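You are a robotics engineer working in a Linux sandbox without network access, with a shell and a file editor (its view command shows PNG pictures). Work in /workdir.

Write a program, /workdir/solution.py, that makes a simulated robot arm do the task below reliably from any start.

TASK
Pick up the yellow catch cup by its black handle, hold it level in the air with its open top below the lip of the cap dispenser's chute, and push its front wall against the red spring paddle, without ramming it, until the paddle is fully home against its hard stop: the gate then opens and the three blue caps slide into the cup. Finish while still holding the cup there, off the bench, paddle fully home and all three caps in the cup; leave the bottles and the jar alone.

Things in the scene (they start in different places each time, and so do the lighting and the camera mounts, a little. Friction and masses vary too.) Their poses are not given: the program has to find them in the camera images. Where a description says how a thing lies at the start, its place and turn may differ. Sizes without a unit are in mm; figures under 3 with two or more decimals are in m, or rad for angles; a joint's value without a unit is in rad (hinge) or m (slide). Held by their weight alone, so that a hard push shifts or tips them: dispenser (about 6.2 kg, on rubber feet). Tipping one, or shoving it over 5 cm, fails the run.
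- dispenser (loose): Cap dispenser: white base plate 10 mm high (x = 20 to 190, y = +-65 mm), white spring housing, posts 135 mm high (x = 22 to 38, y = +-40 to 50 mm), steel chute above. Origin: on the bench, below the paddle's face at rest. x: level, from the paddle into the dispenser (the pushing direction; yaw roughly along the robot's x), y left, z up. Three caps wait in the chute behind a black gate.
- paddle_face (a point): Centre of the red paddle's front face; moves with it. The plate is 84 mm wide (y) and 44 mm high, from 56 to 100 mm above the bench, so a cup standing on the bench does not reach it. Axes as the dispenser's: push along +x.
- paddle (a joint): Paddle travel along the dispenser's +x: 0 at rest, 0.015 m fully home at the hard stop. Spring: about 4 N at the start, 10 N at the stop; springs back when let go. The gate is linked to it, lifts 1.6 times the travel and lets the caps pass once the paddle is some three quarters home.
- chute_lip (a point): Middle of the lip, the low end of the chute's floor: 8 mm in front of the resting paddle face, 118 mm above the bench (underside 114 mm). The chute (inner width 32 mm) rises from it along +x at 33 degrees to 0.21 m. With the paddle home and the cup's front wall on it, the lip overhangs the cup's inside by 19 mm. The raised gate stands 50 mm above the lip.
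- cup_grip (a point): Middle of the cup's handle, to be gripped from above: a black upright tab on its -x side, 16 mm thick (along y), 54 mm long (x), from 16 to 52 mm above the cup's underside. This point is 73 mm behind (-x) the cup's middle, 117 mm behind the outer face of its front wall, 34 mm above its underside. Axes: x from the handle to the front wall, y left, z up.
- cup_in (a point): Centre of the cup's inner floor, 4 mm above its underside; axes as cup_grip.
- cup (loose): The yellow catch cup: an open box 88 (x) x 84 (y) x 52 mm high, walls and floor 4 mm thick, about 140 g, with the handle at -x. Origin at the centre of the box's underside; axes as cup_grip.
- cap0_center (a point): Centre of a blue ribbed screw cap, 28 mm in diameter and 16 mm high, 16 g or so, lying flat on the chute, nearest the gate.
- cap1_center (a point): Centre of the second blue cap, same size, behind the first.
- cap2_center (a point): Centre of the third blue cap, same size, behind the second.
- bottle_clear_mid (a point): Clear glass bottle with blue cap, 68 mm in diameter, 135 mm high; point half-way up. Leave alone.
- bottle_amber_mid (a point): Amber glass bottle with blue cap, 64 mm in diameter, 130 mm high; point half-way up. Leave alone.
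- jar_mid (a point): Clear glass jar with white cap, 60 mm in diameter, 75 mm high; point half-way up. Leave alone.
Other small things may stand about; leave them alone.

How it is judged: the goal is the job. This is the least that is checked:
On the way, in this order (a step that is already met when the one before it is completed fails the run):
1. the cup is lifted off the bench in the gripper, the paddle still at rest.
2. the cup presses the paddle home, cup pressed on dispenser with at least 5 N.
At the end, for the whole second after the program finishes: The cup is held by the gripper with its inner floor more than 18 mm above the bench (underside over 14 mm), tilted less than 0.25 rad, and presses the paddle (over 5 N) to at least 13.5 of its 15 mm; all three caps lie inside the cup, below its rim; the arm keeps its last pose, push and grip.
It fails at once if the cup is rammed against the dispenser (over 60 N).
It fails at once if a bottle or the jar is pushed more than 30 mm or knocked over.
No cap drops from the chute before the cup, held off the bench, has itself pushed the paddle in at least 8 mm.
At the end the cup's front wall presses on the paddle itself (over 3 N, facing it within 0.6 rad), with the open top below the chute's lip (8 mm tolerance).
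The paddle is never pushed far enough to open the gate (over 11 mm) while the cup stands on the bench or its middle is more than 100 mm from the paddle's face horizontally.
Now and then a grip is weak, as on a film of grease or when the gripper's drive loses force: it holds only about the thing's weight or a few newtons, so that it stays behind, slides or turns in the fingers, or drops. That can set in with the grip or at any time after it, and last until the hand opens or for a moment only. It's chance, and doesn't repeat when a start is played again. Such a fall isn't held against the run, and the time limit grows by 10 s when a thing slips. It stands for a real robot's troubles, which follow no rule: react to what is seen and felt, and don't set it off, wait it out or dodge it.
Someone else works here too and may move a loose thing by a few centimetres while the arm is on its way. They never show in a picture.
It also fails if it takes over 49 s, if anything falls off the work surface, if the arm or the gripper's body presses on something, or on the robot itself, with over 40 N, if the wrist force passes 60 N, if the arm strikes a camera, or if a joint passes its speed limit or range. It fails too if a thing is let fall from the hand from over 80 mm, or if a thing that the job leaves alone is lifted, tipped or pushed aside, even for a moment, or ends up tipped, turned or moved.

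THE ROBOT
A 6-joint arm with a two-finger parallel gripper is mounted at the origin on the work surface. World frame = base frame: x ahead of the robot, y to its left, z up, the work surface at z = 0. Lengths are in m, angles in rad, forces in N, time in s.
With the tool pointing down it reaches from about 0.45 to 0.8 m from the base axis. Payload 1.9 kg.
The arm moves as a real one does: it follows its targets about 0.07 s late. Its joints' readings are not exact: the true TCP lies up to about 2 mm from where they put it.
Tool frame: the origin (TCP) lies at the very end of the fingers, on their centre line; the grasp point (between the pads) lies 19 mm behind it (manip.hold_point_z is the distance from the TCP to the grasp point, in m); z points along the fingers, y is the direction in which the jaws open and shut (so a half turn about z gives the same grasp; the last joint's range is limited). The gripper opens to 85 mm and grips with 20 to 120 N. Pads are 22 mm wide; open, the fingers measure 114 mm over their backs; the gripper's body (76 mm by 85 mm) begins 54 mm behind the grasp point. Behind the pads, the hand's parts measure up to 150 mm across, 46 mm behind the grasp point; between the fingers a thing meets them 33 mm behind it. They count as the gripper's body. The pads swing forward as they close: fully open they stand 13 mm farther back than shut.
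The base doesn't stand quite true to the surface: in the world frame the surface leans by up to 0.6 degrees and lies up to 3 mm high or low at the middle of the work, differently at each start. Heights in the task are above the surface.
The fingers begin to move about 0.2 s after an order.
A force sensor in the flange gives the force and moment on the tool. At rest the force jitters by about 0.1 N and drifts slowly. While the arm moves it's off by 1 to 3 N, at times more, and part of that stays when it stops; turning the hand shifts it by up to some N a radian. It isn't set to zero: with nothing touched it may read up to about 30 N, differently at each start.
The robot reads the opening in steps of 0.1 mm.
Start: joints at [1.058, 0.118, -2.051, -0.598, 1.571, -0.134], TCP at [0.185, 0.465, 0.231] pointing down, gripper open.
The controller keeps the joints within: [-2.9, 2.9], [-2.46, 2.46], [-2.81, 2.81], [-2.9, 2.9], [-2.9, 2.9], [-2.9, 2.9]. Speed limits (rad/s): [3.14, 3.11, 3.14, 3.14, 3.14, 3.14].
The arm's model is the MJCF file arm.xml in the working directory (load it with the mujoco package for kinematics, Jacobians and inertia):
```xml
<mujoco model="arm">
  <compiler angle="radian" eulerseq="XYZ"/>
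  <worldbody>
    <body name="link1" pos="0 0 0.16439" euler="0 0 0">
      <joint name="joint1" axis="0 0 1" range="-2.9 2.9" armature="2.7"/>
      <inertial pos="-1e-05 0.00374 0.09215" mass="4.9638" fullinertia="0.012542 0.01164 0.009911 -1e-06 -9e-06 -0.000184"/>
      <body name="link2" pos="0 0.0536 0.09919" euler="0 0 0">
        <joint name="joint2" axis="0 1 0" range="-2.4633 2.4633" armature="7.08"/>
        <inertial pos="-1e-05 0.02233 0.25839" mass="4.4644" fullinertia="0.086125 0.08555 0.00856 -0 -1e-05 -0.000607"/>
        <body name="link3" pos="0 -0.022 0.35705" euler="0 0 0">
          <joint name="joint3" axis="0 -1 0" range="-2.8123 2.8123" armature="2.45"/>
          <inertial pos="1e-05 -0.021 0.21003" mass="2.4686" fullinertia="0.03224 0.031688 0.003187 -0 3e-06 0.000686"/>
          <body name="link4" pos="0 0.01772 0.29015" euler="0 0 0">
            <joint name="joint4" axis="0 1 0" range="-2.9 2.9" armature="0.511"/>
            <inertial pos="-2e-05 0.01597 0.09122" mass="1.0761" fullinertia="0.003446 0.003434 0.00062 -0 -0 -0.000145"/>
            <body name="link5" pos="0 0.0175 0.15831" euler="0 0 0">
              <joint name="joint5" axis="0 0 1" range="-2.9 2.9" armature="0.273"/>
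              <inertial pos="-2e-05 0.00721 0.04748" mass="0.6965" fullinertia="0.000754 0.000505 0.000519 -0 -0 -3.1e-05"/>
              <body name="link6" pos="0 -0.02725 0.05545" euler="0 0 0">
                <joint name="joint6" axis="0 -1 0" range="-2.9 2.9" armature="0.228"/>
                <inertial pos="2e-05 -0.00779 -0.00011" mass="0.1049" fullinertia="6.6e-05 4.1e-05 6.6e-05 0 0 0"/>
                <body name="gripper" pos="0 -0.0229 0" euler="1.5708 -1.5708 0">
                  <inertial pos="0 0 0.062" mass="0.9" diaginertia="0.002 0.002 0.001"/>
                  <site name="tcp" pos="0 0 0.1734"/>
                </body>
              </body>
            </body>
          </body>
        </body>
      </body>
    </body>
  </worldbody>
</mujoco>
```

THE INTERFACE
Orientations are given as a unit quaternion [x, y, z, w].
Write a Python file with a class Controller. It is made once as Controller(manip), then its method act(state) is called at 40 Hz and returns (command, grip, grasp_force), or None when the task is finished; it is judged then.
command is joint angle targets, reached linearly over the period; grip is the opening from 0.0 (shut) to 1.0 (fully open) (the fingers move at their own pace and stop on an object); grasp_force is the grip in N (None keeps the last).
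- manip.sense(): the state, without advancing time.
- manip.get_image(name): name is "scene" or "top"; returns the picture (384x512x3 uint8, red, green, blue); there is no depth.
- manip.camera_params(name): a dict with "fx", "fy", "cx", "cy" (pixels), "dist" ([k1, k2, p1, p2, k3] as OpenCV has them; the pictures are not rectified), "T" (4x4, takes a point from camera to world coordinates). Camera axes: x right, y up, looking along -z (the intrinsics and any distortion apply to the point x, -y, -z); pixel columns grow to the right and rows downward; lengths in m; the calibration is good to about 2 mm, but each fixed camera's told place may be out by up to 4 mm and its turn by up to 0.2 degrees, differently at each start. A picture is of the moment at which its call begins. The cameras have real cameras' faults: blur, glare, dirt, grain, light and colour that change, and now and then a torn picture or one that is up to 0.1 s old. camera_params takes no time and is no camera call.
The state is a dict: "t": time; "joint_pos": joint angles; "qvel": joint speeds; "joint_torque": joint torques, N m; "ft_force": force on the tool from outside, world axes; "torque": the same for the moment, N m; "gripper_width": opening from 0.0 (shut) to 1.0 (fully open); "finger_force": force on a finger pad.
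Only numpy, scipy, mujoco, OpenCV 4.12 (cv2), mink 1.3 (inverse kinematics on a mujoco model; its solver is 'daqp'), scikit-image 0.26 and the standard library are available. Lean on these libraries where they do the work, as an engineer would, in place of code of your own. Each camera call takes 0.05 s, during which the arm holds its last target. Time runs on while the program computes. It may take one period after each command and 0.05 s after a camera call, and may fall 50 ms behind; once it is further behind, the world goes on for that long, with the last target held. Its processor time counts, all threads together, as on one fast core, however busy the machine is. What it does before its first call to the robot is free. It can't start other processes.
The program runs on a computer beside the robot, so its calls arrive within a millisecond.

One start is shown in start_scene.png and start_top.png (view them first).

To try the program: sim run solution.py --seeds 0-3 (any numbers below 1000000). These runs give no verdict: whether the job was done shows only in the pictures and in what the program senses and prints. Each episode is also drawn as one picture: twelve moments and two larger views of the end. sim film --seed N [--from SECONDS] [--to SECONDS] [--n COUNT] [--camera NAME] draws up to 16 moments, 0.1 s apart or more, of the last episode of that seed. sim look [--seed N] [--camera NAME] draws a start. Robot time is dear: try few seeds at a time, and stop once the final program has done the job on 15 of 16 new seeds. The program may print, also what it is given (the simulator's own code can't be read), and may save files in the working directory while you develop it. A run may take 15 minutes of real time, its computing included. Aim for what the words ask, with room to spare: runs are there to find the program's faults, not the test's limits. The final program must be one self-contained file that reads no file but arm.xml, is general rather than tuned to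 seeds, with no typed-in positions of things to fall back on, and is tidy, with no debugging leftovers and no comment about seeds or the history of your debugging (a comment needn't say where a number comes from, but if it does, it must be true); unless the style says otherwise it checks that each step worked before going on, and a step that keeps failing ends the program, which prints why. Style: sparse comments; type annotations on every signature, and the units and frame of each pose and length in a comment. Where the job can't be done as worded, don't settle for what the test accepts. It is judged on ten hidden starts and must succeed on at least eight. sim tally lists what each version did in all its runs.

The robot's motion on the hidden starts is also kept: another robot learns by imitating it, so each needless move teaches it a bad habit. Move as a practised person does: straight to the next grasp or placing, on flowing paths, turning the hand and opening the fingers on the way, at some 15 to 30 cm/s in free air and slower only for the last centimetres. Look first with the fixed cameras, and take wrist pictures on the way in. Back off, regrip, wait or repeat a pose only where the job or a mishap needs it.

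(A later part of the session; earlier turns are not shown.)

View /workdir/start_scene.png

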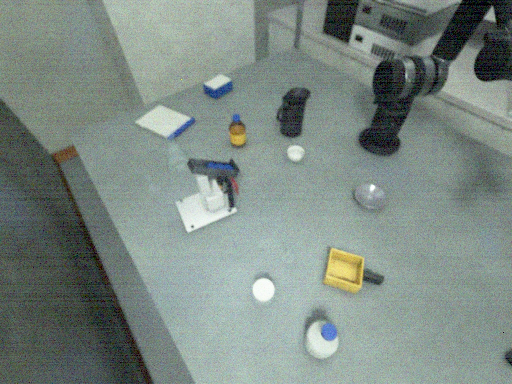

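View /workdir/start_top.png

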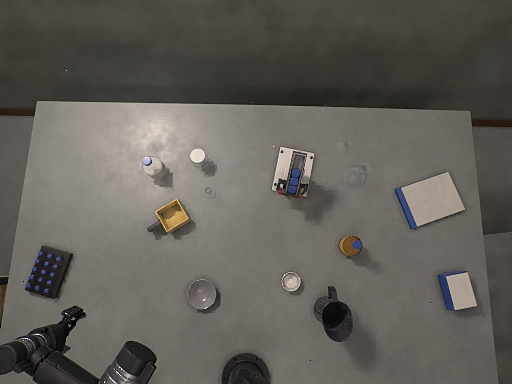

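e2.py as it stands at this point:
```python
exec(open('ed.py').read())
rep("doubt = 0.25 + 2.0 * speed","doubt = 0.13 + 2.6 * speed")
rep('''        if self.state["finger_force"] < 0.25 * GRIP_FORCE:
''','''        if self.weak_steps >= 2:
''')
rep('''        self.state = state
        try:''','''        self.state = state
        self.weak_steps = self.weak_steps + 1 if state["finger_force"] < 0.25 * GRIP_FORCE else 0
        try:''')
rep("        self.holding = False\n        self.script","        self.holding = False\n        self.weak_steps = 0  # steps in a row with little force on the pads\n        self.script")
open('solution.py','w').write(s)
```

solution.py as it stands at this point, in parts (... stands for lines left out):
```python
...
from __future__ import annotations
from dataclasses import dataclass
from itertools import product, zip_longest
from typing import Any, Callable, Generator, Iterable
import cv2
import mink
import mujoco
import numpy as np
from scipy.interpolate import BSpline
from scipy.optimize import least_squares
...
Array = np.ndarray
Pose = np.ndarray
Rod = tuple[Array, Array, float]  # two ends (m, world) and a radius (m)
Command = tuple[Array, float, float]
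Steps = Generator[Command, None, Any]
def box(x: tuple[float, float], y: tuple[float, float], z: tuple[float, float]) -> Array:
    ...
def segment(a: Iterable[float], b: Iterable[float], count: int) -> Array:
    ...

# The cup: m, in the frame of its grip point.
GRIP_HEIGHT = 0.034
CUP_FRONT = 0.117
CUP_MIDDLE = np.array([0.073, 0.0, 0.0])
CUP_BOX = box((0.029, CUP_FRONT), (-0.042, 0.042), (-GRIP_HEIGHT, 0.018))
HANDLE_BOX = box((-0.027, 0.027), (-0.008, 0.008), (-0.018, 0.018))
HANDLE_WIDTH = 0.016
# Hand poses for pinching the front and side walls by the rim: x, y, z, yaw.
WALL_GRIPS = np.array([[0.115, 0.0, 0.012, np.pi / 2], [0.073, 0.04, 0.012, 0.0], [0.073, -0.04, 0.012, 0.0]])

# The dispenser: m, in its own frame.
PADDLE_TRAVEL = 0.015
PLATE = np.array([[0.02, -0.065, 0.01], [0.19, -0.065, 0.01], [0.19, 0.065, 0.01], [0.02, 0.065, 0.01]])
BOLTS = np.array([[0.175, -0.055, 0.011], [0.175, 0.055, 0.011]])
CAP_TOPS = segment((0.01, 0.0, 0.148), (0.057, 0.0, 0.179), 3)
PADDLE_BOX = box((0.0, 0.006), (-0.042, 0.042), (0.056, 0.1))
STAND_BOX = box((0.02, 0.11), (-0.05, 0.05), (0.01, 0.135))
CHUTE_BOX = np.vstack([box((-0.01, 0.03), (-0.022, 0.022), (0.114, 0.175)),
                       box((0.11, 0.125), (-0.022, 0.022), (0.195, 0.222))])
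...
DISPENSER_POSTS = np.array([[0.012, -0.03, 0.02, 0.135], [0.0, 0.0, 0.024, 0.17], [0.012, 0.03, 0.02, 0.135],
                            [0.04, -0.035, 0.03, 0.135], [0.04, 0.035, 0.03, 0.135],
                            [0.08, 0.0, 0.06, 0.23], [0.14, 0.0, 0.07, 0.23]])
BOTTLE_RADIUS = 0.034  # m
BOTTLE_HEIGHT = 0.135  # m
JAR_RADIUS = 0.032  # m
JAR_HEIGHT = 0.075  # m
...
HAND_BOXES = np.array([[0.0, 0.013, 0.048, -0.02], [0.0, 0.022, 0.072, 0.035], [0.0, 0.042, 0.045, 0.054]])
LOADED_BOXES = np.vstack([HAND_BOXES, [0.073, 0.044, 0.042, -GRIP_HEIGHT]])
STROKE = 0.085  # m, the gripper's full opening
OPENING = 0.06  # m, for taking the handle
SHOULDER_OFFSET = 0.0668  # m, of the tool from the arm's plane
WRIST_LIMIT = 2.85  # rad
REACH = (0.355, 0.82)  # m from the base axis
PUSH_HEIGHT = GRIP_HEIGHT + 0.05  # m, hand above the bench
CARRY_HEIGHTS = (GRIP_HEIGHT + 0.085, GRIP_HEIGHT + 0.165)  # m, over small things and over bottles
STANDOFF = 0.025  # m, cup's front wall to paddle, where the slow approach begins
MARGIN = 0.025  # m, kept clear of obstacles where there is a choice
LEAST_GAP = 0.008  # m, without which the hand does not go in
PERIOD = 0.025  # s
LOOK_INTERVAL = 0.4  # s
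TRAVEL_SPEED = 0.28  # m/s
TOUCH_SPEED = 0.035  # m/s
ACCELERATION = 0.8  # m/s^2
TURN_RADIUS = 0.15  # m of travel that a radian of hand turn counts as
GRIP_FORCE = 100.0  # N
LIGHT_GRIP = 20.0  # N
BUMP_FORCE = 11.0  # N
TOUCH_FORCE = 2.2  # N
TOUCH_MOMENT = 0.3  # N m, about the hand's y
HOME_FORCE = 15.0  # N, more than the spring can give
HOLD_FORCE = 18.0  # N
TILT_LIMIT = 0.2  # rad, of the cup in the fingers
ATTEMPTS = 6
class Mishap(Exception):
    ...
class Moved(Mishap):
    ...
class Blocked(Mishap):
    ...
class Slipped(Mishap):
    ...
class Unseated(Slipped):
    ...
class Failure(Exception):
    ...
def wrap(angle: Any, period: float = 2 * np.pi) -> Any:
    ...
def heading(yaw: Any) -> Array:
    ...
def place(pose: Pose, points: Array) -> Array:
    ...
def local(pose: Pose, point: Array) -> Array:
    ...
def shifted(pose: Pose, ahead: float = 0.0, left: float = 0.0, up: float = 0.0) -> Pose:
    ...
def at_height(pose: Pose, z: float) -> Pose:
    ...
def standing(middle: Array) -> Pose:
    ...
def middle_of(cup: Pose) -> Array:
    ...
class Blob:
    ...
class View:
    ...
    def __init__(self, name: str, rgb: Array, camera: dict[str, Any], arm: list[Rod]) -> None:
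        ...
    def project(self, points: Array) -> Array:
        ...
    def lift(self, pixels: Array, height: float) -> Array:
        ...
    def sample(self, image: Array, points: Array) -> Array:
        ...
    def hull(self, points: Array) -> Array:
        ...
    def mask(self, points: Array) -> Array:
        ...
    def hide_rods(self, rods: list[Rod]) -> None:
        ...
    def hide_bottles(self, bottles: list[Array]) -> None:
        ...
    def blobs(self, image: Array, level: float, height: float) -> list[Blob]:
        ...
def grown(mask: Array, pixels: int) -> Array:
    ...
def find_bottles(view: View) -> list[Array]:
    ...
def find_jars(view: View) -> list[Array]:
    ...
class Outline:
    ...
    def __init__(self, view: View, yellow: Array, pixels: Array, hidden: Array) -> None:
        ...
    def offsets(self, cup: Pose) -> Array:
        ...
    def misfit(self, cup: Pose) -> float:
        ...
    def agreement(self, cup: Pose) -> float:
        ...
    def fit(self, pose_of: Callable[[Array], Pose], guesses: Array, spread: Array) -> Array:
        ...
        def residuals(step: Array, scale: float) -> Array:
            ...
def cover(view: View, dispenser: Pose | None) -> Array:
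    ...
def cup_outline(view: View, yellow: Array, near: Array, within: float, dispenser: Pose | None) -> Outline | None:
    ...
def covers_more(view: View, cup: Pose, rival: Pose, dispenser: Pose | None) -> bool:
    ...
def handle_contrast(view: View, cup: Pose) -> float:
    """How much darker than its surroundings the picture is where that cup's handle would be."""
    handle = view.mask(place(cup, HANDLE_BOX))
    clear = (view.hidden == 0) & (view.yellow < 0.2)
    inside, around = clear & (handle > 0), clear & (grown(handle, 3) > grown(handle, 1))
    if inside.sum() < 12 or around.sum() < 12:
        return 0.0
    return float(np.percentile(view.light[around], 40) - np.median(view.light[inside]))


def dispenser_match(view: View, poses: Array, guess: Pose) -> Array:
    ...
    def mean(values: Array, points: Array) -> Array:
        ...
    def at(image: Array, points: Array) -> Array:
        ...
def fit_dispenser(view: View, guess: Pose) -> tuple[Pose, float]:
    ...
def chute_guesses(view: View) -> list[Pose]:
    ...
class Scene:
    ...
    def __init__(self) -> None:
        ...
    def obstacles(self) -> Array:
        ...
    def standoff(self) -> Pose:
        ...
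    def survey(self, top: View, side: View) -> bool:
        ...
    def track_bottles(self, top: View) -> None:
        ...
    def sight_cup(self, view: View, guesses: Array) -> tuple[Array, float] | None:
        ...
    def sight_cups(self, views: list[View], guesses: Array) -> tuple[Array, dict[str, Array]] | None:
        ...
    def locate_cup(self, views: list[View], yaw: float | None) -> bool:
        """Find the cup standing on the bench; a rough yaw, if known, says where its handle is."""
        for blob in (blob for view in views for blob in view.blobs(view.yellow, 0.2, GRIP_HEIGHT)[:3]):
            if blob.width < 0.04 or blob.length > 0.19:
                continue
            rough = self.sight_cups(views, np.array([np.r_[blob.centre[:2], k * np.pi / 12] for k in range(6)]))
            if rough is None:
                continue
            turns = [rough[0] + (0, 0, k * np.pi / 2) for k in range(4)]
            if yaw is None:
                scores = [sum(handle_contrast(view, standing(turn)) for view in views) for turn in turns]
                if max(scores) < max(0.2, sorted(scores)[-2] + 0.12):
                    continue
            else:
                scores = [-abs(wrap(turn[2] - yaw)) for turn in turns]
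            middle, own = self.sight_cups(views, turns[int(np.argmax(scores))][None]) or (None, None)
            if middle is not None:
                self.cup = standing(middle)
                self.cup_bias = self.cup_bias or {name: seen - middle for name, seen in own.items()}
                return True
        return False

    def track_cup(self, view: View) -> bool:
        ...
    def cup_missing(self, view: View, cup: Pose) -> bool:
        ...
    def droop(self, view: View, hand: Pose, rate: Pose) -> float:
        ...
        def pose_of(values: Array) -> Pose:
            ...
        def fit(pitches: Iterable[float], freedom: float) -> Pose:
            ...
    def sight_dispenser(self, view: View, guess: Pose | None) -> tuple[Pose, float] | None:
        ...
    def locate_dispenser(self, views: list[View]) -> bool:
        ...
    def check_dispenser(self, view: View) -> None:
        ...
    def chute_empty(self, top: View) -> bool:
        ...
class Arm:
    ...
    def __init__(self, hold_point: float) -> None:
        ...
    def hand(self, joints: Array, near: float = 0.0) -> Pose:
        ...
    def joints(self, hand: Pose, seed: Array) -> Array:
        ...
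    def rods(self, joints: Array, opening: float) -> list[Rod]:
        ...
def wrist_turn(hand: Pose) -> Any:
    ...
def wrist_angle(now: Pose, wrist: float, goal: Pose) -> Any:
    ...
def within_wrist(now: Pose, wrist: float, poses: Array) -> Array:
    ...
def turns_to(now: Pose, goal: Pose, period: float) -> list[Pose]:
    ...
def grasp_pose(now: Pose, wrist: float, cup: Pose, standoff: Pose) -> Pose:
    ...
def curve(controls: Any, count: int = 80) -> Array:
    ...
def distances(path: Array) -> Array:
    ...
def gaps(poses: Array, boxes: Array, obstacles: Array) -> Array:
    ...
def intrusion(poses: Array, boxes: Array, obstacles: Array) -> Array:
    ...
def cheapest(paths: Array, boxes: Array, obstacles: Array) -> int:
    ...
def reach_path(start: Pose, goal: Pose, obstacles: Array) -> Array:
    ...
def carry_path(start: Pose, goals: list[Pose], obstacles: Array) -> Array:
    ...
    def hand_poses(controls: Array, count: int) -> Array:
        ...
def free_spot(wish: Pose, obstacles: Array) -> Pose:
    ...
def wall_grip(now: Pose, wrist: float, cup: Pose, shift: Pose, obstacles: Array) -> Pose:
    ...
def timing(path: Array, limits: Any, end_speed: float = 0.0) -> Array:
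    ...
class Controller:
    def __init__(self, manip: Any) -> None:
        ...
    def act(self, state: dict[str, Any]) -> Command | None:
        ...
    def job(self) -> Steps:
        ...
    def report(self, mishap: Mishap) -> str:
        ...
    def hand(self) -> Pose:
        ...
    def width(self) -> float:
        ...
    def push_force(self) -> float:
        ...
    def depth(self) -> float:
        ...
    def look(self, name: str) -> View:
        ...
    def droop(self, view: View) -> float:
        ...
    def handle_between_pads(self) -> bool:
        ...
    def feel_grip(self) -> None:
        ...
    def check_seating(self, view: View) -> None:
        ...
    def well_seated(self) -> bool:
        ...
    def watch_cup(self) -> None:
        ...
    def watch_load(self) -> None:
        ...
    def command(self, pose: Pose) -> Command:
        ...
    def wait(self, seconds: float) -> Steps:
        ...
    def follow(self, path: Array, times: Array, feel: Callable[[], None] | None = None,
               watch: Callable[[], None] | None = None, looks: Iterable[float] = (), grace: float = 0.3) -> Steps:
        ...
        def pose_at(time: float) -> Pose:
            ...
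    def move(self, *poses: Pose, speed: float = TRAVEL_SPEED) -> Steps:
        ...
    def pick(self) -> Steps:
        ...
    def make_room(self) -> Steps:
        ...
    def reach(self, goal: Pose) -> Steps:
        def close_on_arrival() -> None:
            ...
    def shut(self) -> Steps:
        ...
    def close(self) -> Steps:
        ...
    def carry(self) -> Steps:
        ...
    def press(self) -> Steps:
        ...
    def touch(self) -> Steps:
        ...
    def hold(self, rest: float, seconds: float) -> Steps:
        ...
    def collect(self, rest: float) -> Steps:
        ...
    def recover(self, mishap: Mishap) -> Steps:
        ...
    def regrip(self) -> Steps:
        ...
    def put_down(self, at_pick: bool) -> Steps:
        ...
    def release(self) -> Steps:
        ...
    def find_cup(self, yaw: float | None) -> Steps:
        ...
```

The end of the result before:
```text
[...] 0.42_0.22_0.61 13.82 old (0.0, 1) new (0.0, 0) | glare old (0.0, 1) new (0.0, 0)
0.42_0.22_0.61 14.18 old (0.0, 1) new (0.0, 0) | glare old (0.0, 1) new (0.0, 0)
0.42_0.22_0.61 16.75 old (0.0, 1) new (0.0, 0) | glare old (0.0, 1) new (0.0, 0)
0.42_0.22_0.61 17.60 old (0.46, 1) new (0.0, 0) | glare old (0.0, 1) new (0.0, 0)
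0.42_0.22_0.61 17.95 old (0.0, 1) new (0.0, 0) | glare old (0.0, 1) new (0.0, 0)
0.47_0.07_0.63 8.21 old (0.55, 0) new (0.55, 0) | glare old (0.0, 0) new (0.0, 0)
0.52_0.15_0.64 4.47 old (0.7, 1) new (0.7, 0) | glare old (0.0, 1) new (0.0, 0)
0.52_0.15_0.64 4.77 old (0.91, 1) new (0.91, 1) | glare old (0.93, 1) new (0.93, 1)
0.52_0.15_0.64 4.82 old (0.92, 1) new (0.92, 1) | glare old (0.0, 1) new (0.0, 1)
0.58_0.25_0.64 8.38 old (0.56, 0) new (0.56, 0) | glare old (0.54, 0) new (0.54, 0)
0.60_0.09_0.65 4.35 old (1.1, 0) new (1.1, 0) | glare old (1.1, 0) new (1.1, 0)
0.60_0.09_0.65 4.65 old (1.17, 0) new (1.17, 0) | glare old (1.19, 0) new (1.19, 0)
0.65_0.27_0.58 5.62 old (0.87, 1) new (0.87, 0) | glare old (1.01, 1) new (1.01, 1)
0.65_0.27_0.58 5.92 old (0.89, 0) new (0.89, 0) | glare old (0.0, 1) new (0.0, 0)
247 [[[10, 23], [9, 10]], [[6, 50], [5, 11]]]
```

```bash
cd /workdir && cat > t12.py <<'E'
import pickle,glob,sys
import numpy as np,cv2
import solution as N
np.set_printoptions(suppress=True,precision=3)
arm=N.Arm(.0187); rng=np.random.default_rng(int(sys.argv[1]))
def glare(im,c,a,sg):
    y,x=np.mgrid[:384,:512]; g=a*np.exp(-((x-c[0])**2+(y-c[1])**2)/2/sg**2)[...,None]*np.array([[.88,.97,1.05],[1.05,.97,.88]][rng.integers(2)])
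    band=1+.15*np.sin(y/14+rng.uniform(0,7))[...,None]
    return np.uint8(np.clip(im*band*(1-g/400)+g,0,255))
n_=bad=0
for f in sorted(glob.glob('logs/*.pkl')):
    L,ims,cams,SS,EV=pickle.load(open(f,'rb'))
    rods=arm.rods(ims[0][1]['joint_pos'],.085); I={n:im for n,st,im,p in ims[:2]}
    def sv(I):
        S=N.Scene(); return S if S.survey(*[N.View(n,I[n],cams[n],rods) for n in('top','scene')]) else None
    R=sv(I)
    if R is None: print(f,'none');continue
    for cam in('top','scene'):
        for what,p in(('cup',R.cup[:3]),('disp',R.dispenser[:3]+(0,0,.1)),('bottle',np.r_[R.bottles[0],.1])):
            c=N.View(cam,I[cam],cams[cam],[]).project(p)+rng.normal(0,30,2); a=rng.uniform(70,130)
            S=sv({**I,cam:glare(I[cam],c,a,rng.uniform(50,90))}); n_+=1
            if S is None: bad+=1;print(f,cam,what,int(a),'FAIL');continue
            dc=N.middle_of(S.cup)-N.middle_of(R.cup);dc[2]=N.wrap(dc[2]);dd=(S.dispenser-R.dispenser)[[0,1,3]]
            if np.hypot(*dc[:2])>.007 or abs(dc[2])>.08 or np.hypot(*dd[:2])>.009 or abs(dd[2])>.08 or len(S.bottles)!=len(R.bottles):
                bad+=1;print(f,cam,what,int(a),dc,dd,len(S.bottles),len(R.bottles))
print(n_,bad)
E
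python t12.py 0
```

```text
logs/0.42_0.22_0.61.pkl top bottle 113 FAIL
logs/0.44_0.20_0.59.pkl top cup 122 FAIL
logs/0.44_0.20_0.59.pkl top bottle 114 FAIL
logs/0.54_0.20_0.63.pkl top disp 114 [-0.001  0.    -0.005] [-0.     0.002 -0.003] 3 2
logs/0.60_0.09_0.65.pkl top bottle 93 [ 0.  0. -0.] [ 0.    -0.     0.004] 1 2
132 5
```

```bash
cd /workdir && python - <<'E'
s=open('t12.py').read()
s=s.replace("S=sv({**I,cam:glare(I[cam],c,a,rng.uniform(50,90))})","J={**I,cam:glare(I[cam],c,a,rng.uniform(50,90))};S=sv(J)")
s=s.replace("if S is None: bad+=1;print(f,cam,what,int(a),'FAIL');continue","""if S is None:
                bad+=1;V=[N.View(n,J[n],cams[n],rods) for n in('top','scene')];T=N.Scene()
                print(f,cam,what,int(a),'FAIL disp',T.locate_dispenser(V),'cup',T.locate_cup(V,None),[(len(N.chute_guesses(v)),round(N.fit_dispenser(v,R.dispenser)[1],2),[(round(b.length,3),round(b.width,3)) for b in v.blobs(v.blue,.1,.163) if np.hypot(*(b.centre[:2]-R.dispenser[:2]))<.1]) for v in V]);tiles.append(np.hstack([J['top'],J['scene']]));continue""")
s=s.replace("n_=bad=0","n_=bad=0;tiles=[]")+"if tiles: cv2.imwrite('pics/z.png',np.vstack(tiles[:3])[...,::-1])\n"
open('t12.py','w').write(s)
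E
python t12.py 1; python t12.py 2; python t12.py 0
```

View /workdir/pics/z.png

```text
logs/0.42_0.22_0.61.pkl top disp 129 FAIL disp False cup True [(1, 0.85, [(np.float64(0.094), np.float64(0.027))]), (0, 0.39, [(np.float64(0.083), np.float64(0.025))])]
logs/0.42_0.32_0.55.pkl top cup 115 FAIL disp True cup False [(1, 1.59, [(np.float64(0.099), np.float64(0.031))]), (1, 1.06, [(np.float64(0.122), np.float64(0.027))])]
logs/0.44_0.20_0.59.pkl top cup 82 FAIL disp True cup False [(1, 1.21, [(np.float64(0.094), np.float64(0.032))]), (1, 1.16, [(np.float64(0.074), np.float64(0.027))])]
logs/0.52_0.23_0.62.pkl scene cup 86 FAIL disp True cup False [(1, 1.67, [(np.float64(0.098), np.float64(0.033))]), (1, 0.91, [(np.float64(0.097), np.float64(0.029))])]
logs/0.54_0.20_0.63.pkl top bottle 127 [ 0.    -0.     0.002] [-0.     0.    -0.001] 1 2
logs/0.60_0.09_0.65.pkl top disp 122 [ 0.     0.    -0.001] [ 0.    -0.     0.007] 1 2
132 6
logs/0.44_0.20_0.59.pkl top cup 128 FAIL disp True cup False [(1, 1.14, [(np.float64(0.096), np.float64(0.033))]), (1, 1.16, [(np.float64(0.074), np.float64(0.027))])]
logs/0.44_0.20_0.59.pkl top bottle 124 FAIL disp True cup False [(1, 1.3, [(np.float64(0.096), np.float64(0.033))]), (1, 1.16, [(np.float64(0.074), np.float64(0.027))])]
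132 2
logs/0.42_0.22_0.61.pkl top bottle 113 FAIL disp False cup True [(0, 1.28, [(np.float64(0.098), np.float64(0.034))]), (0, 0.39, [(np.float64(0.083), np.float64(0.025))])]
logs/0.44_0.20_0.59.pkl top cup 122 FAIL disp True cup False [(1, 1.35, [(np.float64(0.096), np.float64(0.033))]), (1, 1.16, [(np.float64(0.074), np.float64(0.027))])]
logs/0.44_0.20_0.59.pkl top bottle 114 FAIL disp True cup False [(1, 1.15, [(np.float64(0.094), np.float64(0.032))]), (1, 1.16, [(np.float64(0.074), np.float64(0.027))])]
logs/0.54_0.20_0.63.pkl top disp 114 [-0.001  0.    -0.005] [-0.     0.002 -0.003] 3 2
logs/0.60_0.09_0.65.pkl top bottle 93 [ 0.  0. -0.] [ 0.    -0.     0.004] 1 2
132 5
```

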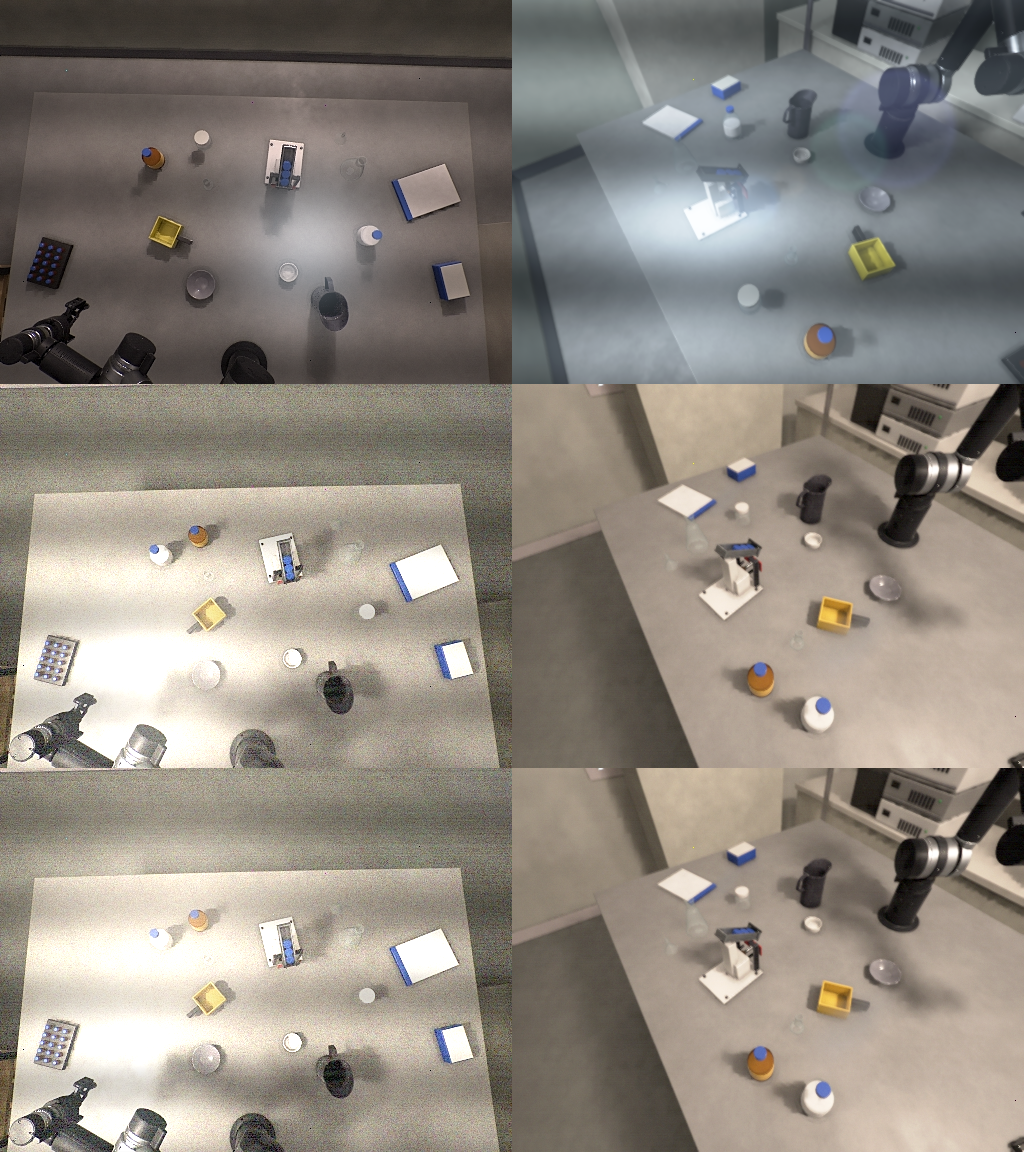

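```bash
cd /workdir && cat > t13.py <<'E'
import pickle,glob,sys
import numpy as np,cv2
import solution as N
np.set_printoptions(suppress=True,precision=2,linewidth=200)
arm=N.Arm(.0187)
for f in sorted(glob.glob('logs/*.pkl')):
    L,ims,cams,SS,EV=pickle.load(open(f,'rb'))
    rods=arm.rods(ims[0][1]['joint_pos'],.085); I={n:im for n,st,im,p in ims[:2]}
    V=[N.View(n,I[n],cams[n],rods) for n in('top','scene')];R=N.Scene();R.survey(*V)
    m=N.middle_of(R.cup)
    print(f[5:-4],[int(np.sum(v.red[N.grown(v.mask(N.place(R.dispenser,N.PADDLE_BOX)),3)>0]>t)) for v in V for t in(.1,.06)],*[np.array([N.handle_contrast(v,N.standing(m+(0,0,k*np.pi/2))) for k in range(4)]) for v in V],[len(N.chute_guesses(v)) for v in V],[sum(0.055 < b.length < 0.13 and 0.012 < b.width < 0.045 for b in v.blobs(v.blue,.1,.163)) for v in V])
E
python t13.py
```

```text
0.37_0.21_0.57 [40, 67, 37, 56] [ 0.34 -0.01  0.    0.19] [ 0.49 -0.01  0.    0.01] [2, 1] [np.int64(2), np.int64(1)]
0.39_0.27_0.62 [63, 81, 61, 82] [0.77 0.   0.09 0.  ] [ 0.77  0.16  0.03 -0.01] [1, 1] [np.int64(1), np.int64(1)]
0.42_0.15_0.54 [45, 59, 101, 111] [ 0.21 -0.    0.    0.02] [ 0.57 -0.    0.    0.  ] [3, 1] [np.int64(3), np.int64(1)]
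0.42_0.22_0.61 [42, 71, 0, 0] [ 0.45  0.   -0.    0.01] [ 0.36 -0.04  0.01  0.01] [2, 0] [np.int64(2), np.int64(1)]
0.42_0.32_0.55 [63, 86, 98, 116] [0.44 0.   0.1  0.  ] [ 0.28 -0.01  0.31  0.02] [3, 1] [np.int64(5), np.int64(4)]
0.44_0.20_0.59 [27, 40, 70, 99] [ 0.46 -0.01  0.06  0.  ] [ 0.33 -0.01  0.23  0.02] [1, 1] [np.int64(2), np.int64(1)]
0.47_0.07_0.63 [58, 90, 19, 41] [ 0.21  0.   -0.04 -0.01] [ 0.54 -0.    0.01  0.01] [1, 1] [np.int64(1), np.int64(3)]
0.48_0.20_0.55 [49, 71, 75, 105] [ 0.28 -0.02 -0.01  0.01] [ 0.57  0.06 -0.05 -0.02] [2, 1] [np.int64(2), np.int64(1)]
0.51_0.11_0.64 [103, 130, 68, 82] [ 0.62 -0.    0.05 -0.01] [ 0.64  0.   -0.1  -0.01] [1, 1] [np.int64(1), np.int64(1)]
0.52_0.15_0.64 [69, 100, 70, 92] [ 0.43  0.01 -0.    0.03] [ 0.1  -0.02 -0.01  0.  ] [3, 1] [np.int64(4), np.int64(1)]
0.52_0.23_0.62 [67, 91, 66, 83] [ 0.06  0.25 -0.02  0.01] [ 0.59 -0.01 -0.   -0.01] [1, 1] [np.int64(1), np.int64(1)]
0.54_0.20_0.63 [45, 65, 54, 76] [ 0.59 -0.01  0.   -0.01] [ 0.38  0.01 -0.    0.09] [3, 1] [np.int64(4), np.int64(1)]
0.54_0.31_0.63 [48, 69, 70, 93] [ 0.28 -0.   -0.01 -0.01] [ 0.56 -0.01 -0.   -0.03] [2, 1] [np.int64(2), np.int64(1)]
0.56_0.08_0.64 [135, 166, 103, 120] [ 0.47  0.17 -0.03 -0.01] [ 0.56  0.01  0.   -0.02] [1, 1] [np.int64(2), np.int64(1)]
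0.57_0.10_0.64 [135, 166, 103, 120] [ 0.47  0.17 -0.03 -0.01] [ 0.56  0.01  0.   -0.02] [1, 1] [np.int64(2), np.int64(1)]
0.58_0.25_0.64 [43, 66, 76, 91] [ 0.36  0.17 -0.01  0.06] [ 0.57  0.01 -0.01 -0.45] [1, 1] [np.int64(3), np.int64(1)]
0.59_0.21_0.55 [46, 65, 85, 109] [0.46 0.01 0.   0.01] [ 0.2   0.   -0.01  0.22] [1, 4] [np.int64(2), np.int64(4)]
0.60_0.09_0.65 [48, 86, 148, 242] [ 0.3  -0.03  0.    0.06] [ 0.67 -0.01  0.01 -0.  ] [3, 1] [np.int64(5), np.int64(1)]
0.60_0.11_0.53 [46, 62, 98, 119] [0.28 0.01 0.02 0.04] [0.19 0.02 0.01 0.01] [1, 1] [np.int64(3), np.int64(1)]
0.65_0.27_0.58 [21, 33, 122, 149] [ 0.46  0.1  -0.01 -0.04] [ 0.29 -0.01  0.03  0.01] [2, 5] [np.int64(4), np.int64(5)]
0.66_0.23_0.63 [111, 138, 112, 130] [ 0.38 -0.01  0.03  0.03] [ 0.54 -0.01  0.01 -0.  ] [3, 1] [np.int64(3), np.int64(1)]
0.67_0.23_0.57 [53, 79, 80, 101] [ 0.49 -0.02 -0.01  0.09] [ 0.2  -0.02 -0.01  0.05] [5, 1] [np.int64(5), np.int64(5)]
```

```bash
cd /workdir && cat > t14.py <<'E'
import pickle,glob,sys
import numpy as np,cv2
import solution as N
from solution import grown,place,box
np.set_printoptions(suppress=True,precision=2,linewidth=200)
arm=N.Arm(.0187);rng=np.random.default_rng(0)
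exec(open('t12.py').read().split('n_=bad')[0].split('rng(int(sys.argv[1]))\n')[1])
def var(x1,pin,par,need):
    B=box((-0.027,x1),(-.008,.008),(-.018,.018))
    def f(view,cup):
        full=view.mask(place(cup,N.HANDLE_BOX));h=view.mask(place(cup,B))
        clear=(view.hidden==0)&(view.yellow<.2)
        i,a=clear&(h>0),clear&(grown(h,3)>grown(full,1))
        if i.sum()<12 or a.sum()<12: return 0.
        return (np.percentile(view.light[a],par)-np.percentile(view.light[i],pin))*(i.sum()/h.sum() if need else 1)
    return f
F={'old':N.handle_contrast,'half':var(0,50,40,0),'full*':var(.027,50,40,1),'half*':var(0,50,40,1),'half*50':var(0,50,50,1),'3/4*':var(.012,50,40,1)}
M={k:[] for k in F}
for f in sorted(glob.glob('logs/*.pkl')):
    L,ims,cams,SS,EV=pickle.load(open(f,'rb'))
    rods=arm.rods(ims[0][1]['joint_pos'],.085); I={n:im for n,st,im,p in ims[:2]}
    V=[N.View(n,I[n],cams[n],rods) for n in('top','scene')];R=N.Scene();R.survey(*V);m=N.middle_of(R.cup)
    for cam in(None,'top','scene'):
        W=[N.View(n,glare(I[n],v.project(R.cup[:3]),120,70),cams[n],rods) if n==cam else v for n,v in zip(('top','scene'),V)]
        for k,fn in F.items():
            s=[sum(fn(v,N.standing(m+(0,0,j*np.pi/2))) for v in W) for j in range(4)];M[k].append((s[0],max(s[1:])))
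for k in F:
    a=np.array(M[k]);print(k,'clean',np.sort(a[::3,0]-a[::3,1])[:4],'all',np.sort(a[:,0]-a[:,1])[:6],'true',np.sort(a[:,0])[:3],'false',np.sort(a[:,1])[-3:])
E
python t14.py
```

```text
old clean [0.31 0.4  0.41 0.42] all [0.04 0.04 0.16 0.19 0.24 0.28] true [0.24 0.26 0.3 ] false [0.34 0.39 0.41]
half clean [0.44 0.59 0.6  0.66] all [0.27 0.28 0.34 0.36 0.36 0.41] true [0.26 0.33 0.35] false [0.22 0.22 0.24]
full* clean [0.24 0.28 0.36 0.38] all [0.01 0.03 0.14 0.19 0.22 0.24] true [0.21 0.22 0.29] false [0.33 0.33 0.34]
half* clean [0.44 0.59 0.6  0.66] all [0.27 0.28 0.34 0.36 0.36 0.41] true [0.26 0.33 0.35] false [0.22 0.22 0.24]
half*50 clean [0.63 0.64 0.66 0.66] all [0.35 0.36 0.36 0.39 0.41 0.48] true [0.35 0.46 0.47] false [0.27 0.31 0.31]
3/4* clean [0.37 0.4  0.5  0.53] all [0.13 0.24 0.25 0.26 0.27 0.31] true [0.24 0.26 0.29] false [0.29 0.31 0.31]
```

```bash
cd /workdir && cat > e2.py <<'E'
exec(open('ed.py').read())
rep('''HANDLE_WIDTH = 0.016
''','''HANDLE_END = box((-0.027, 0.0), (-0.008, 0.008), (-0.018, 0.018))
HANDLE_WIDTH = 0.016
''')
rep('''where that cup's handle would be."""
    handle = view.mask(place(cup, HANDLE_BOX))
''','''where the end of that cup's handle would be."""
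    handle, end = view.mask(place(cup, HANDLE_BOX)), view.mask(place(cup, HANDLE_END))
''')
rep("clear & (handle > 0), clear & (grown(handle, 3) > grown(handle, 1))","clear & (end > 0), clear & (grown(end, 3) > grown(handle, 1))")
open('solution.py','w').write(s)
E
python e2.py; for i in 0 1 2; do python t12.py $i | cut -c1-100; done
sim run solution.py --seeds 608 2>&1 | cut -c1-200
. mk.sh; mk a "'carry',0.8,99,0.0160,True" 611; mk b "'press',0.008,99,0.0160,True" 610
```

```text
logs/0.42_0.22_0.61.pkl top bottle 113 FAIL disp False cup True [(0, 1.28, [(np.float64(0.098), np.f
logs/0.44_0.20_0.59.pkl top cup 122 FAIL disp True cup False [(1, 1.35, [(np.float64(0.096), np.floa
logs/0.44_0.20_0.59.pkl top bottle 114 FAIL disp True cup False [(1, 1.15, [(np.float64(0.094), np.f
logs/0.54_0.20_0.63.pkl top disp 114 [-0.001  0.    -0.005] [-0.     0.002 -0.003] 3 2
logs/0.60_0.09_0.65.pkl top bottle 93 [ 0.  0. -0.] [ 0.    -0.     0.004] 1 2
132 5
logs/0.42_0.22_0.61.pkl top disp 129 FAIL disp False cup True [(1, 0.85, [(np.float64(0.094), np.flo
logs/0.42_0.32_0.55.pkl top cup 115 FAIL disp True cup False [(1, 1.59, [(np.float64(0.099), np.floa
logs/0.44_0.20_0.59.pkl top cup 82 FAIL disp True cup False [(1, 1.21, [(np.float64(0.094), np.float
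logs/0.54_0.20_0.63.pkl top bottle 127 [ 0.    -0.     0.002] [-0.     0.    -0.001] 1 2
logs/0.60_0.09_0.65.pkl top disp 122 [ 0.     0.    -0.001] [ 0.    -0.     0.007] 1 2
132 5
logs/0.44_0.20_0.59.pkl top cup 128 FAIL disp True cup False [(1, 1.14, [(np.float64(0.096), np.floa
logs/0.44_0.20_0.59.pkl top bottle 124 FAIL disp True cup False [(1, 1.3, [(np.float64(0.096), np.fl
132 2
seed 608: ran (8.4 s, 0.07 s of it while the program computed)
  peaks (forces smoothed over 0.04 s; joint_speed as a share of its limit): {'wrist_N': 22.6, 'joint_speed': 0.33}; upsets: ['cup was moved 16 mm at 0.9 s']
  printed:
    At 1.3 s: the cup has moved
    Done at 7.1 s: paddle home, chute empty, caps in the cup
seed 608 drawn, picture: /workdir/pics/film_114_608.png
1 run
seed 611: ran (17.35 s, 0.07 s of it while the program computed)
  peaks (forces smoothed over 0.04 s; joint_speed as a share of its limit): {'wrist_N': 17.9, 'joint_speed': 0.68}
  printed:
    tag 0.48_0.16_0.53 cup [0.483 0.156 5.118] disp [ 0.534 -0.026 -0.39 ] bottles 2 jars 4
    inject 4.25
    At 4.7 s: the cup seems to have turned in the fingers by 0.83 rad
    Done at 16.1 s: paddle home, chute empty, caps in the cup
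    [('stop', 15.55, 'depth 15.2'), ('F 17.3', 'r 0.443')] droops [0.83, 1.14, 1.13] ffmin 97.0 qmax [2.65 1.73 1.35]
seed 611 drawn, picture: /workdir/pics/film_115_611.png
1 run
seed 610: ran (16.76 s, 0.08 s of it while the program computed)
  peaks (forces smoothed over 0.04 s; joint_speed as a share of its limit): {'wrist_N': 19.76, 'joint_speed': 0.72}
  printed:
    tag 0.49_0.13_0.53 cup [0.488 0.132 5.723] disp [ 0.531 -0.077  0.091] bottles 2 jars 2
    inject 6.9583
    At 7.3 s: the push on the paddle was lost
    Done at 15.5 s: paddle home, chute empty, caps in the cup
    [('stop', 14.96, 'depth 11.1'), ('F 19.2', 'r 0.437')] droops [0.6] ffmin 97.0 qmax [2.69 1.75 0.69]
seed 610 drawn, picture: /workdir/pics/film_116_610.png
1 run
```

```bash
cd /workdir && cat > t15.py <<'E'
import pickle,glob,sys
import numpy as np,cv2
import solution as N
from solution import *
np.set_printoptions(suppress=True,precision=3,linewidth=200)
arm=N.Arm(.0187);tiles=[]
for f in sorted(glob.glob('logs/*.pkl')):
    L,ims,cams,SS,EV=pickle.load(open(f,'rb'))
    rods=arm.rods(ims[0][1]['joint_pos'],.085); I={n:im for n,st,im,p in ims[:2]}
    V=[N.View(n,I[n],cams[n],rods) for n in('top','scene')];R=N.Scene();R.survey(*V);m=middle_of(R.cup)
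    out=[]
    for v in V:
        T=Scene();T.dispenser=R.dispenser;ok=T.locate_cup([v],None)
        o=cup_outline(v,v.yellow,np.r_[m[:2],.034],.085,R.dispenser);mm=o.fit(standing,m[None],np.array([.03,.03,.4]))
        out.append((ok,len(o.points),round(o.agreement(standing(mm)),2)))
        if o.agreement(standing(mm))<.75:
            J=cv2.resize(I[v.name],None,fx=6,fy=6,interpolation=cv2.INTER_CUBIC)
            cv2.polylines(J,[np.int32((v.hull(place(standing(mm),CUP_BOX))+.5)*6-.5)],True,(255,0,0),1)
            for x in o.points: cv2.circle(J,np.int32((x+.5)*6).tolist(),2,(0,255,255),-1)
            tiles.append(cv2.getRectSubPix(J,(400,400),tuple(map(float,v.project(np.r_[m[:2],.03])*6)))[...,::-1])
    print(f[5:-4],out)
if tiles: cv2.imwrite('pics/z.png',np.hstack(tiles[:4]))
E
python t15.py
```

```text
0.37_0.21_0.57 [(True, 93, 1.0), (True, 112, 0.98)]
0.39_0.27_0.62 [(True, 102, 0.98), (False, 113, 0.94)]
0.42_0.15_0.54 [(True, 92, 1.0), (True, 112, 1.0)]
0.42_0.22_0.61 [(True, 91, 0.95), (True, 124, 1.0)]
0.42_0.32_0.55 [(True, 91, 0.96), (True, 131, 0.98)]
0.44_0.20_0.59 [(True, 82, 0.99), (False, 113, 0.85)]
0.47_0.07_0.63 [(True, 90, 1.0), (True, 100, 1.0)]
0.48_0.16_0.53 [(True, 89, 0.9), (True, 104, 1.0)]
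0.48_0.20_0.55 [(True, 88, 1.0), (True, 132, 0.93)]
0.49_0.13_0.53 [(True, 83, 1.0), (True, 118, 1.0)]
0.51_0.11_0.64 [(True, 95, 0.91), (True, 113, 0.89)]
0.52_0.15_0.64 [(True, 81, 1.0), (False, 117, 0.87)]
0.52_0.23_0.62 [(True, 92, 0.98), (True, 124, 1.0)]
0.54_0.20_0.63 [(True, 83, 1.0), (False, 126, 0.99)]
0.54_0.31_0.63 [(True, 81, 0.99), (True, 139, 1.0)]
0.56_0.08_0.64 [(True, 93, 1.0), (True, 105, 1.0)]
0.57_0.10_0.64 [(True, 93, 1.0), (True, 105, 1.0)]
0.58_0.25_0.64 [(True, 93, 0.99), (True, 116, 0.99)]
0.59_0.21_0.55 [(True, 94, 1.0), (False, 138, 0.8)]
0.60_0.09_0.65 [(True, 91, 1.0), (True, 107, 1.0)]
0.60_0.11_0.53 [(True, 94, 0.98), (False, 107, 0.87)]
0.65_0.27_0.58 [(True, 86, 1.0), (True, 139, 0.9)]
0.66_0.23_0.63 [(True, 96, 1.0), (True, 116, 0.91)]
0.67_0.23_0.57 [(True, 95, 1.0), (True, 110, 0.9)]
```

```bash
cd /workdir && cat > t16.py <<'E'
import pickle,glob,sys
from solution import *
np.set_printoptions(suppress=True,precision=3,linewidth=200)
arm=Arm(.0187)
for f in ['0.39_0.27_0.62','0.44_0.20_0.59','0.52_0.15_0.64','0.54_0.20_0.63','0.59_0.21_0.55','0.60_0.11_0.53']:
    L,ims,cams,SS,EV=pickle.load(open(f'logs/{f}.pkl','rb'))
    rods=arm.rods(ims[0][1]['joint_pos'],.085); I={n:im for n,st,im,p in ims[:2]}
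    V=[View(n,I[n],cams[n],rods) for n in('top','scene')];R=Scene();R.survey(*V);m=middle_of(R.cup)
    v=V[1];T=Scene();T.dispenser=R.dispenser
    for b in v.blobs(v.yellow,.2,.034)[:3]:
        g=np.array([np.r_[b.centre[:2], k * np.pi / 12] for k in range(6)])
        r=T.sight_cup(v,g)
        print(f,m,b.centre,round(b.length,3),round(b.width,3),r,r and [round(handle_contrast(v,standing(r[0]+(0,0,k*np.pi/2))),2) for k in range(4)])
E
python t16.py
```

```text
0.39_0.27_0.62 [0.395 0.346 1.551] [0.4   0.346 0.034] 0.133 0.105 None None
0.44_0.20_0.59 [0.483 0.146 5.405] [0.479 0.145 0.034] 0.126 0.1 None None
0.52_0.15_0.64 [0.463 0.106 3.784] [0.465 0.111 0.034] 0.13 0.1 (array([0.463, 0.108, 0.64 ]), 0.760026298487837) [0.0, -0.0, 0.13, -0.03]
0.52_0.15_0.64 [0.463 0.106 3.784] [-0.747  0.019  0.034] 0.281 0.133 None None
0.54_0.20_0.63 [0.6   0.16  5.731] [0.599 0.162 0.034] 0.114 0.105 (array([0.597, 0.159, 1.045]), 0.7077349458301839) [-0.0, 0.0, 0.18, 0.12]
0.59_0.21_0.55 [0.581 0.141 4.673] [0.582 0.14  0.034] 0.121 0.105 (array([ 0.579,  0.138, -0.027]), 0.5900021003990757) [-0.0, -0.01, 0.26, 0.3]
0.59_0.21_0.55 [0.581 0.141 4.673] [-0.755 -0.861  0.034] 0.162 0.028 None None
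0.59_0.21_0.55 [0.581 0.141 4.673] [1.107 0.067 0.034] 0.031 0.006 None None
0.60_0.11_0.53 [0.532 0.099 3.338] [0.531 0.099 0.034] 0.129 0.108 (array([0.529, 0.097, 0.205]), 0.7554371560835007) [0.03, 0.02, 0.19, 0.05]
```

```bash
cd /workdir && cat > e3.py <<'E'
exec(open('ed.py').read())
rep('''            rough = self.sight_cups(views, np.array([np.r_[blob.centre[:2], k * np.pi / 12] for k in range(6)]))
''','''            guesses = np.array([np.r_[blob.centre[:2], k * np.pi / 12] for k in range(12)])
            rough = self.sight_cups(views, guesses[:6]) or self.sight_cups(views, guesses[6:])
''')
open('solution.py','w').write(s)
E
python e3.py; for i in 0 1 2 3; do python t12.py $i | cut -c1-100; done; python -m pyflakes solution.py 2>&1 | head; awk 'length>120' solution.py; md5sum solution.py
```

```text
logs/0.42_0.22_0.61.pkl top bottle 113 FAIL disp False cup True [(0, 1.28, [(np.float64(0.098), np.f
logs/0.54_0.20_0.63.pkl top bottle 101 [-0.     0.     0.002] [ 0.  0. -0.] 1 2
logs/0.60_0.09_0.65.pkl top disp 115 [ 0.     0.    -0.001] [-0.     0.    -0.001] 1 2
144 3
logs/0.42_0.22_0.61.pkl top disp 129 FAIL disp False cup True [(1, 0.85, [(np.float64(0.094), np.flo
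logs/0.42_0.32_0.55.pkl top cup 115 FAIL disp True cup False [(1, 1.59, [(np.float64(0.099), np.floa
logs/0.54_0.20_0.63.pkl top bottle 77 [ 0.     0.    -0.003] [ 0.    -0.     0.001] 1 2
logs/0.60_0.09_0.65.pkl top disp 100 [ 0.     0.    -0.003] [-0.    -0.     0.005] 1 2
144 4
logs/0.60_0.09_0.65.pkl top bottle 109 [ 0.     0.    -0.002] [ 0.    -0.     0.005] 1 2
144 1
logs/0.42_0.22_0.61.pkl top disp 114 FAIL disp False cup True [(1, 1.02, [(np.float64(0.098), np.flo
logs/0.42_0.32_0.55.pkl top cup 96 FAIL disp True cup False [(3, 1.61, [(np.float64(0.099), np.float
144 2
242920e29343094f7ed8c4bc5a177240  solution.py
```

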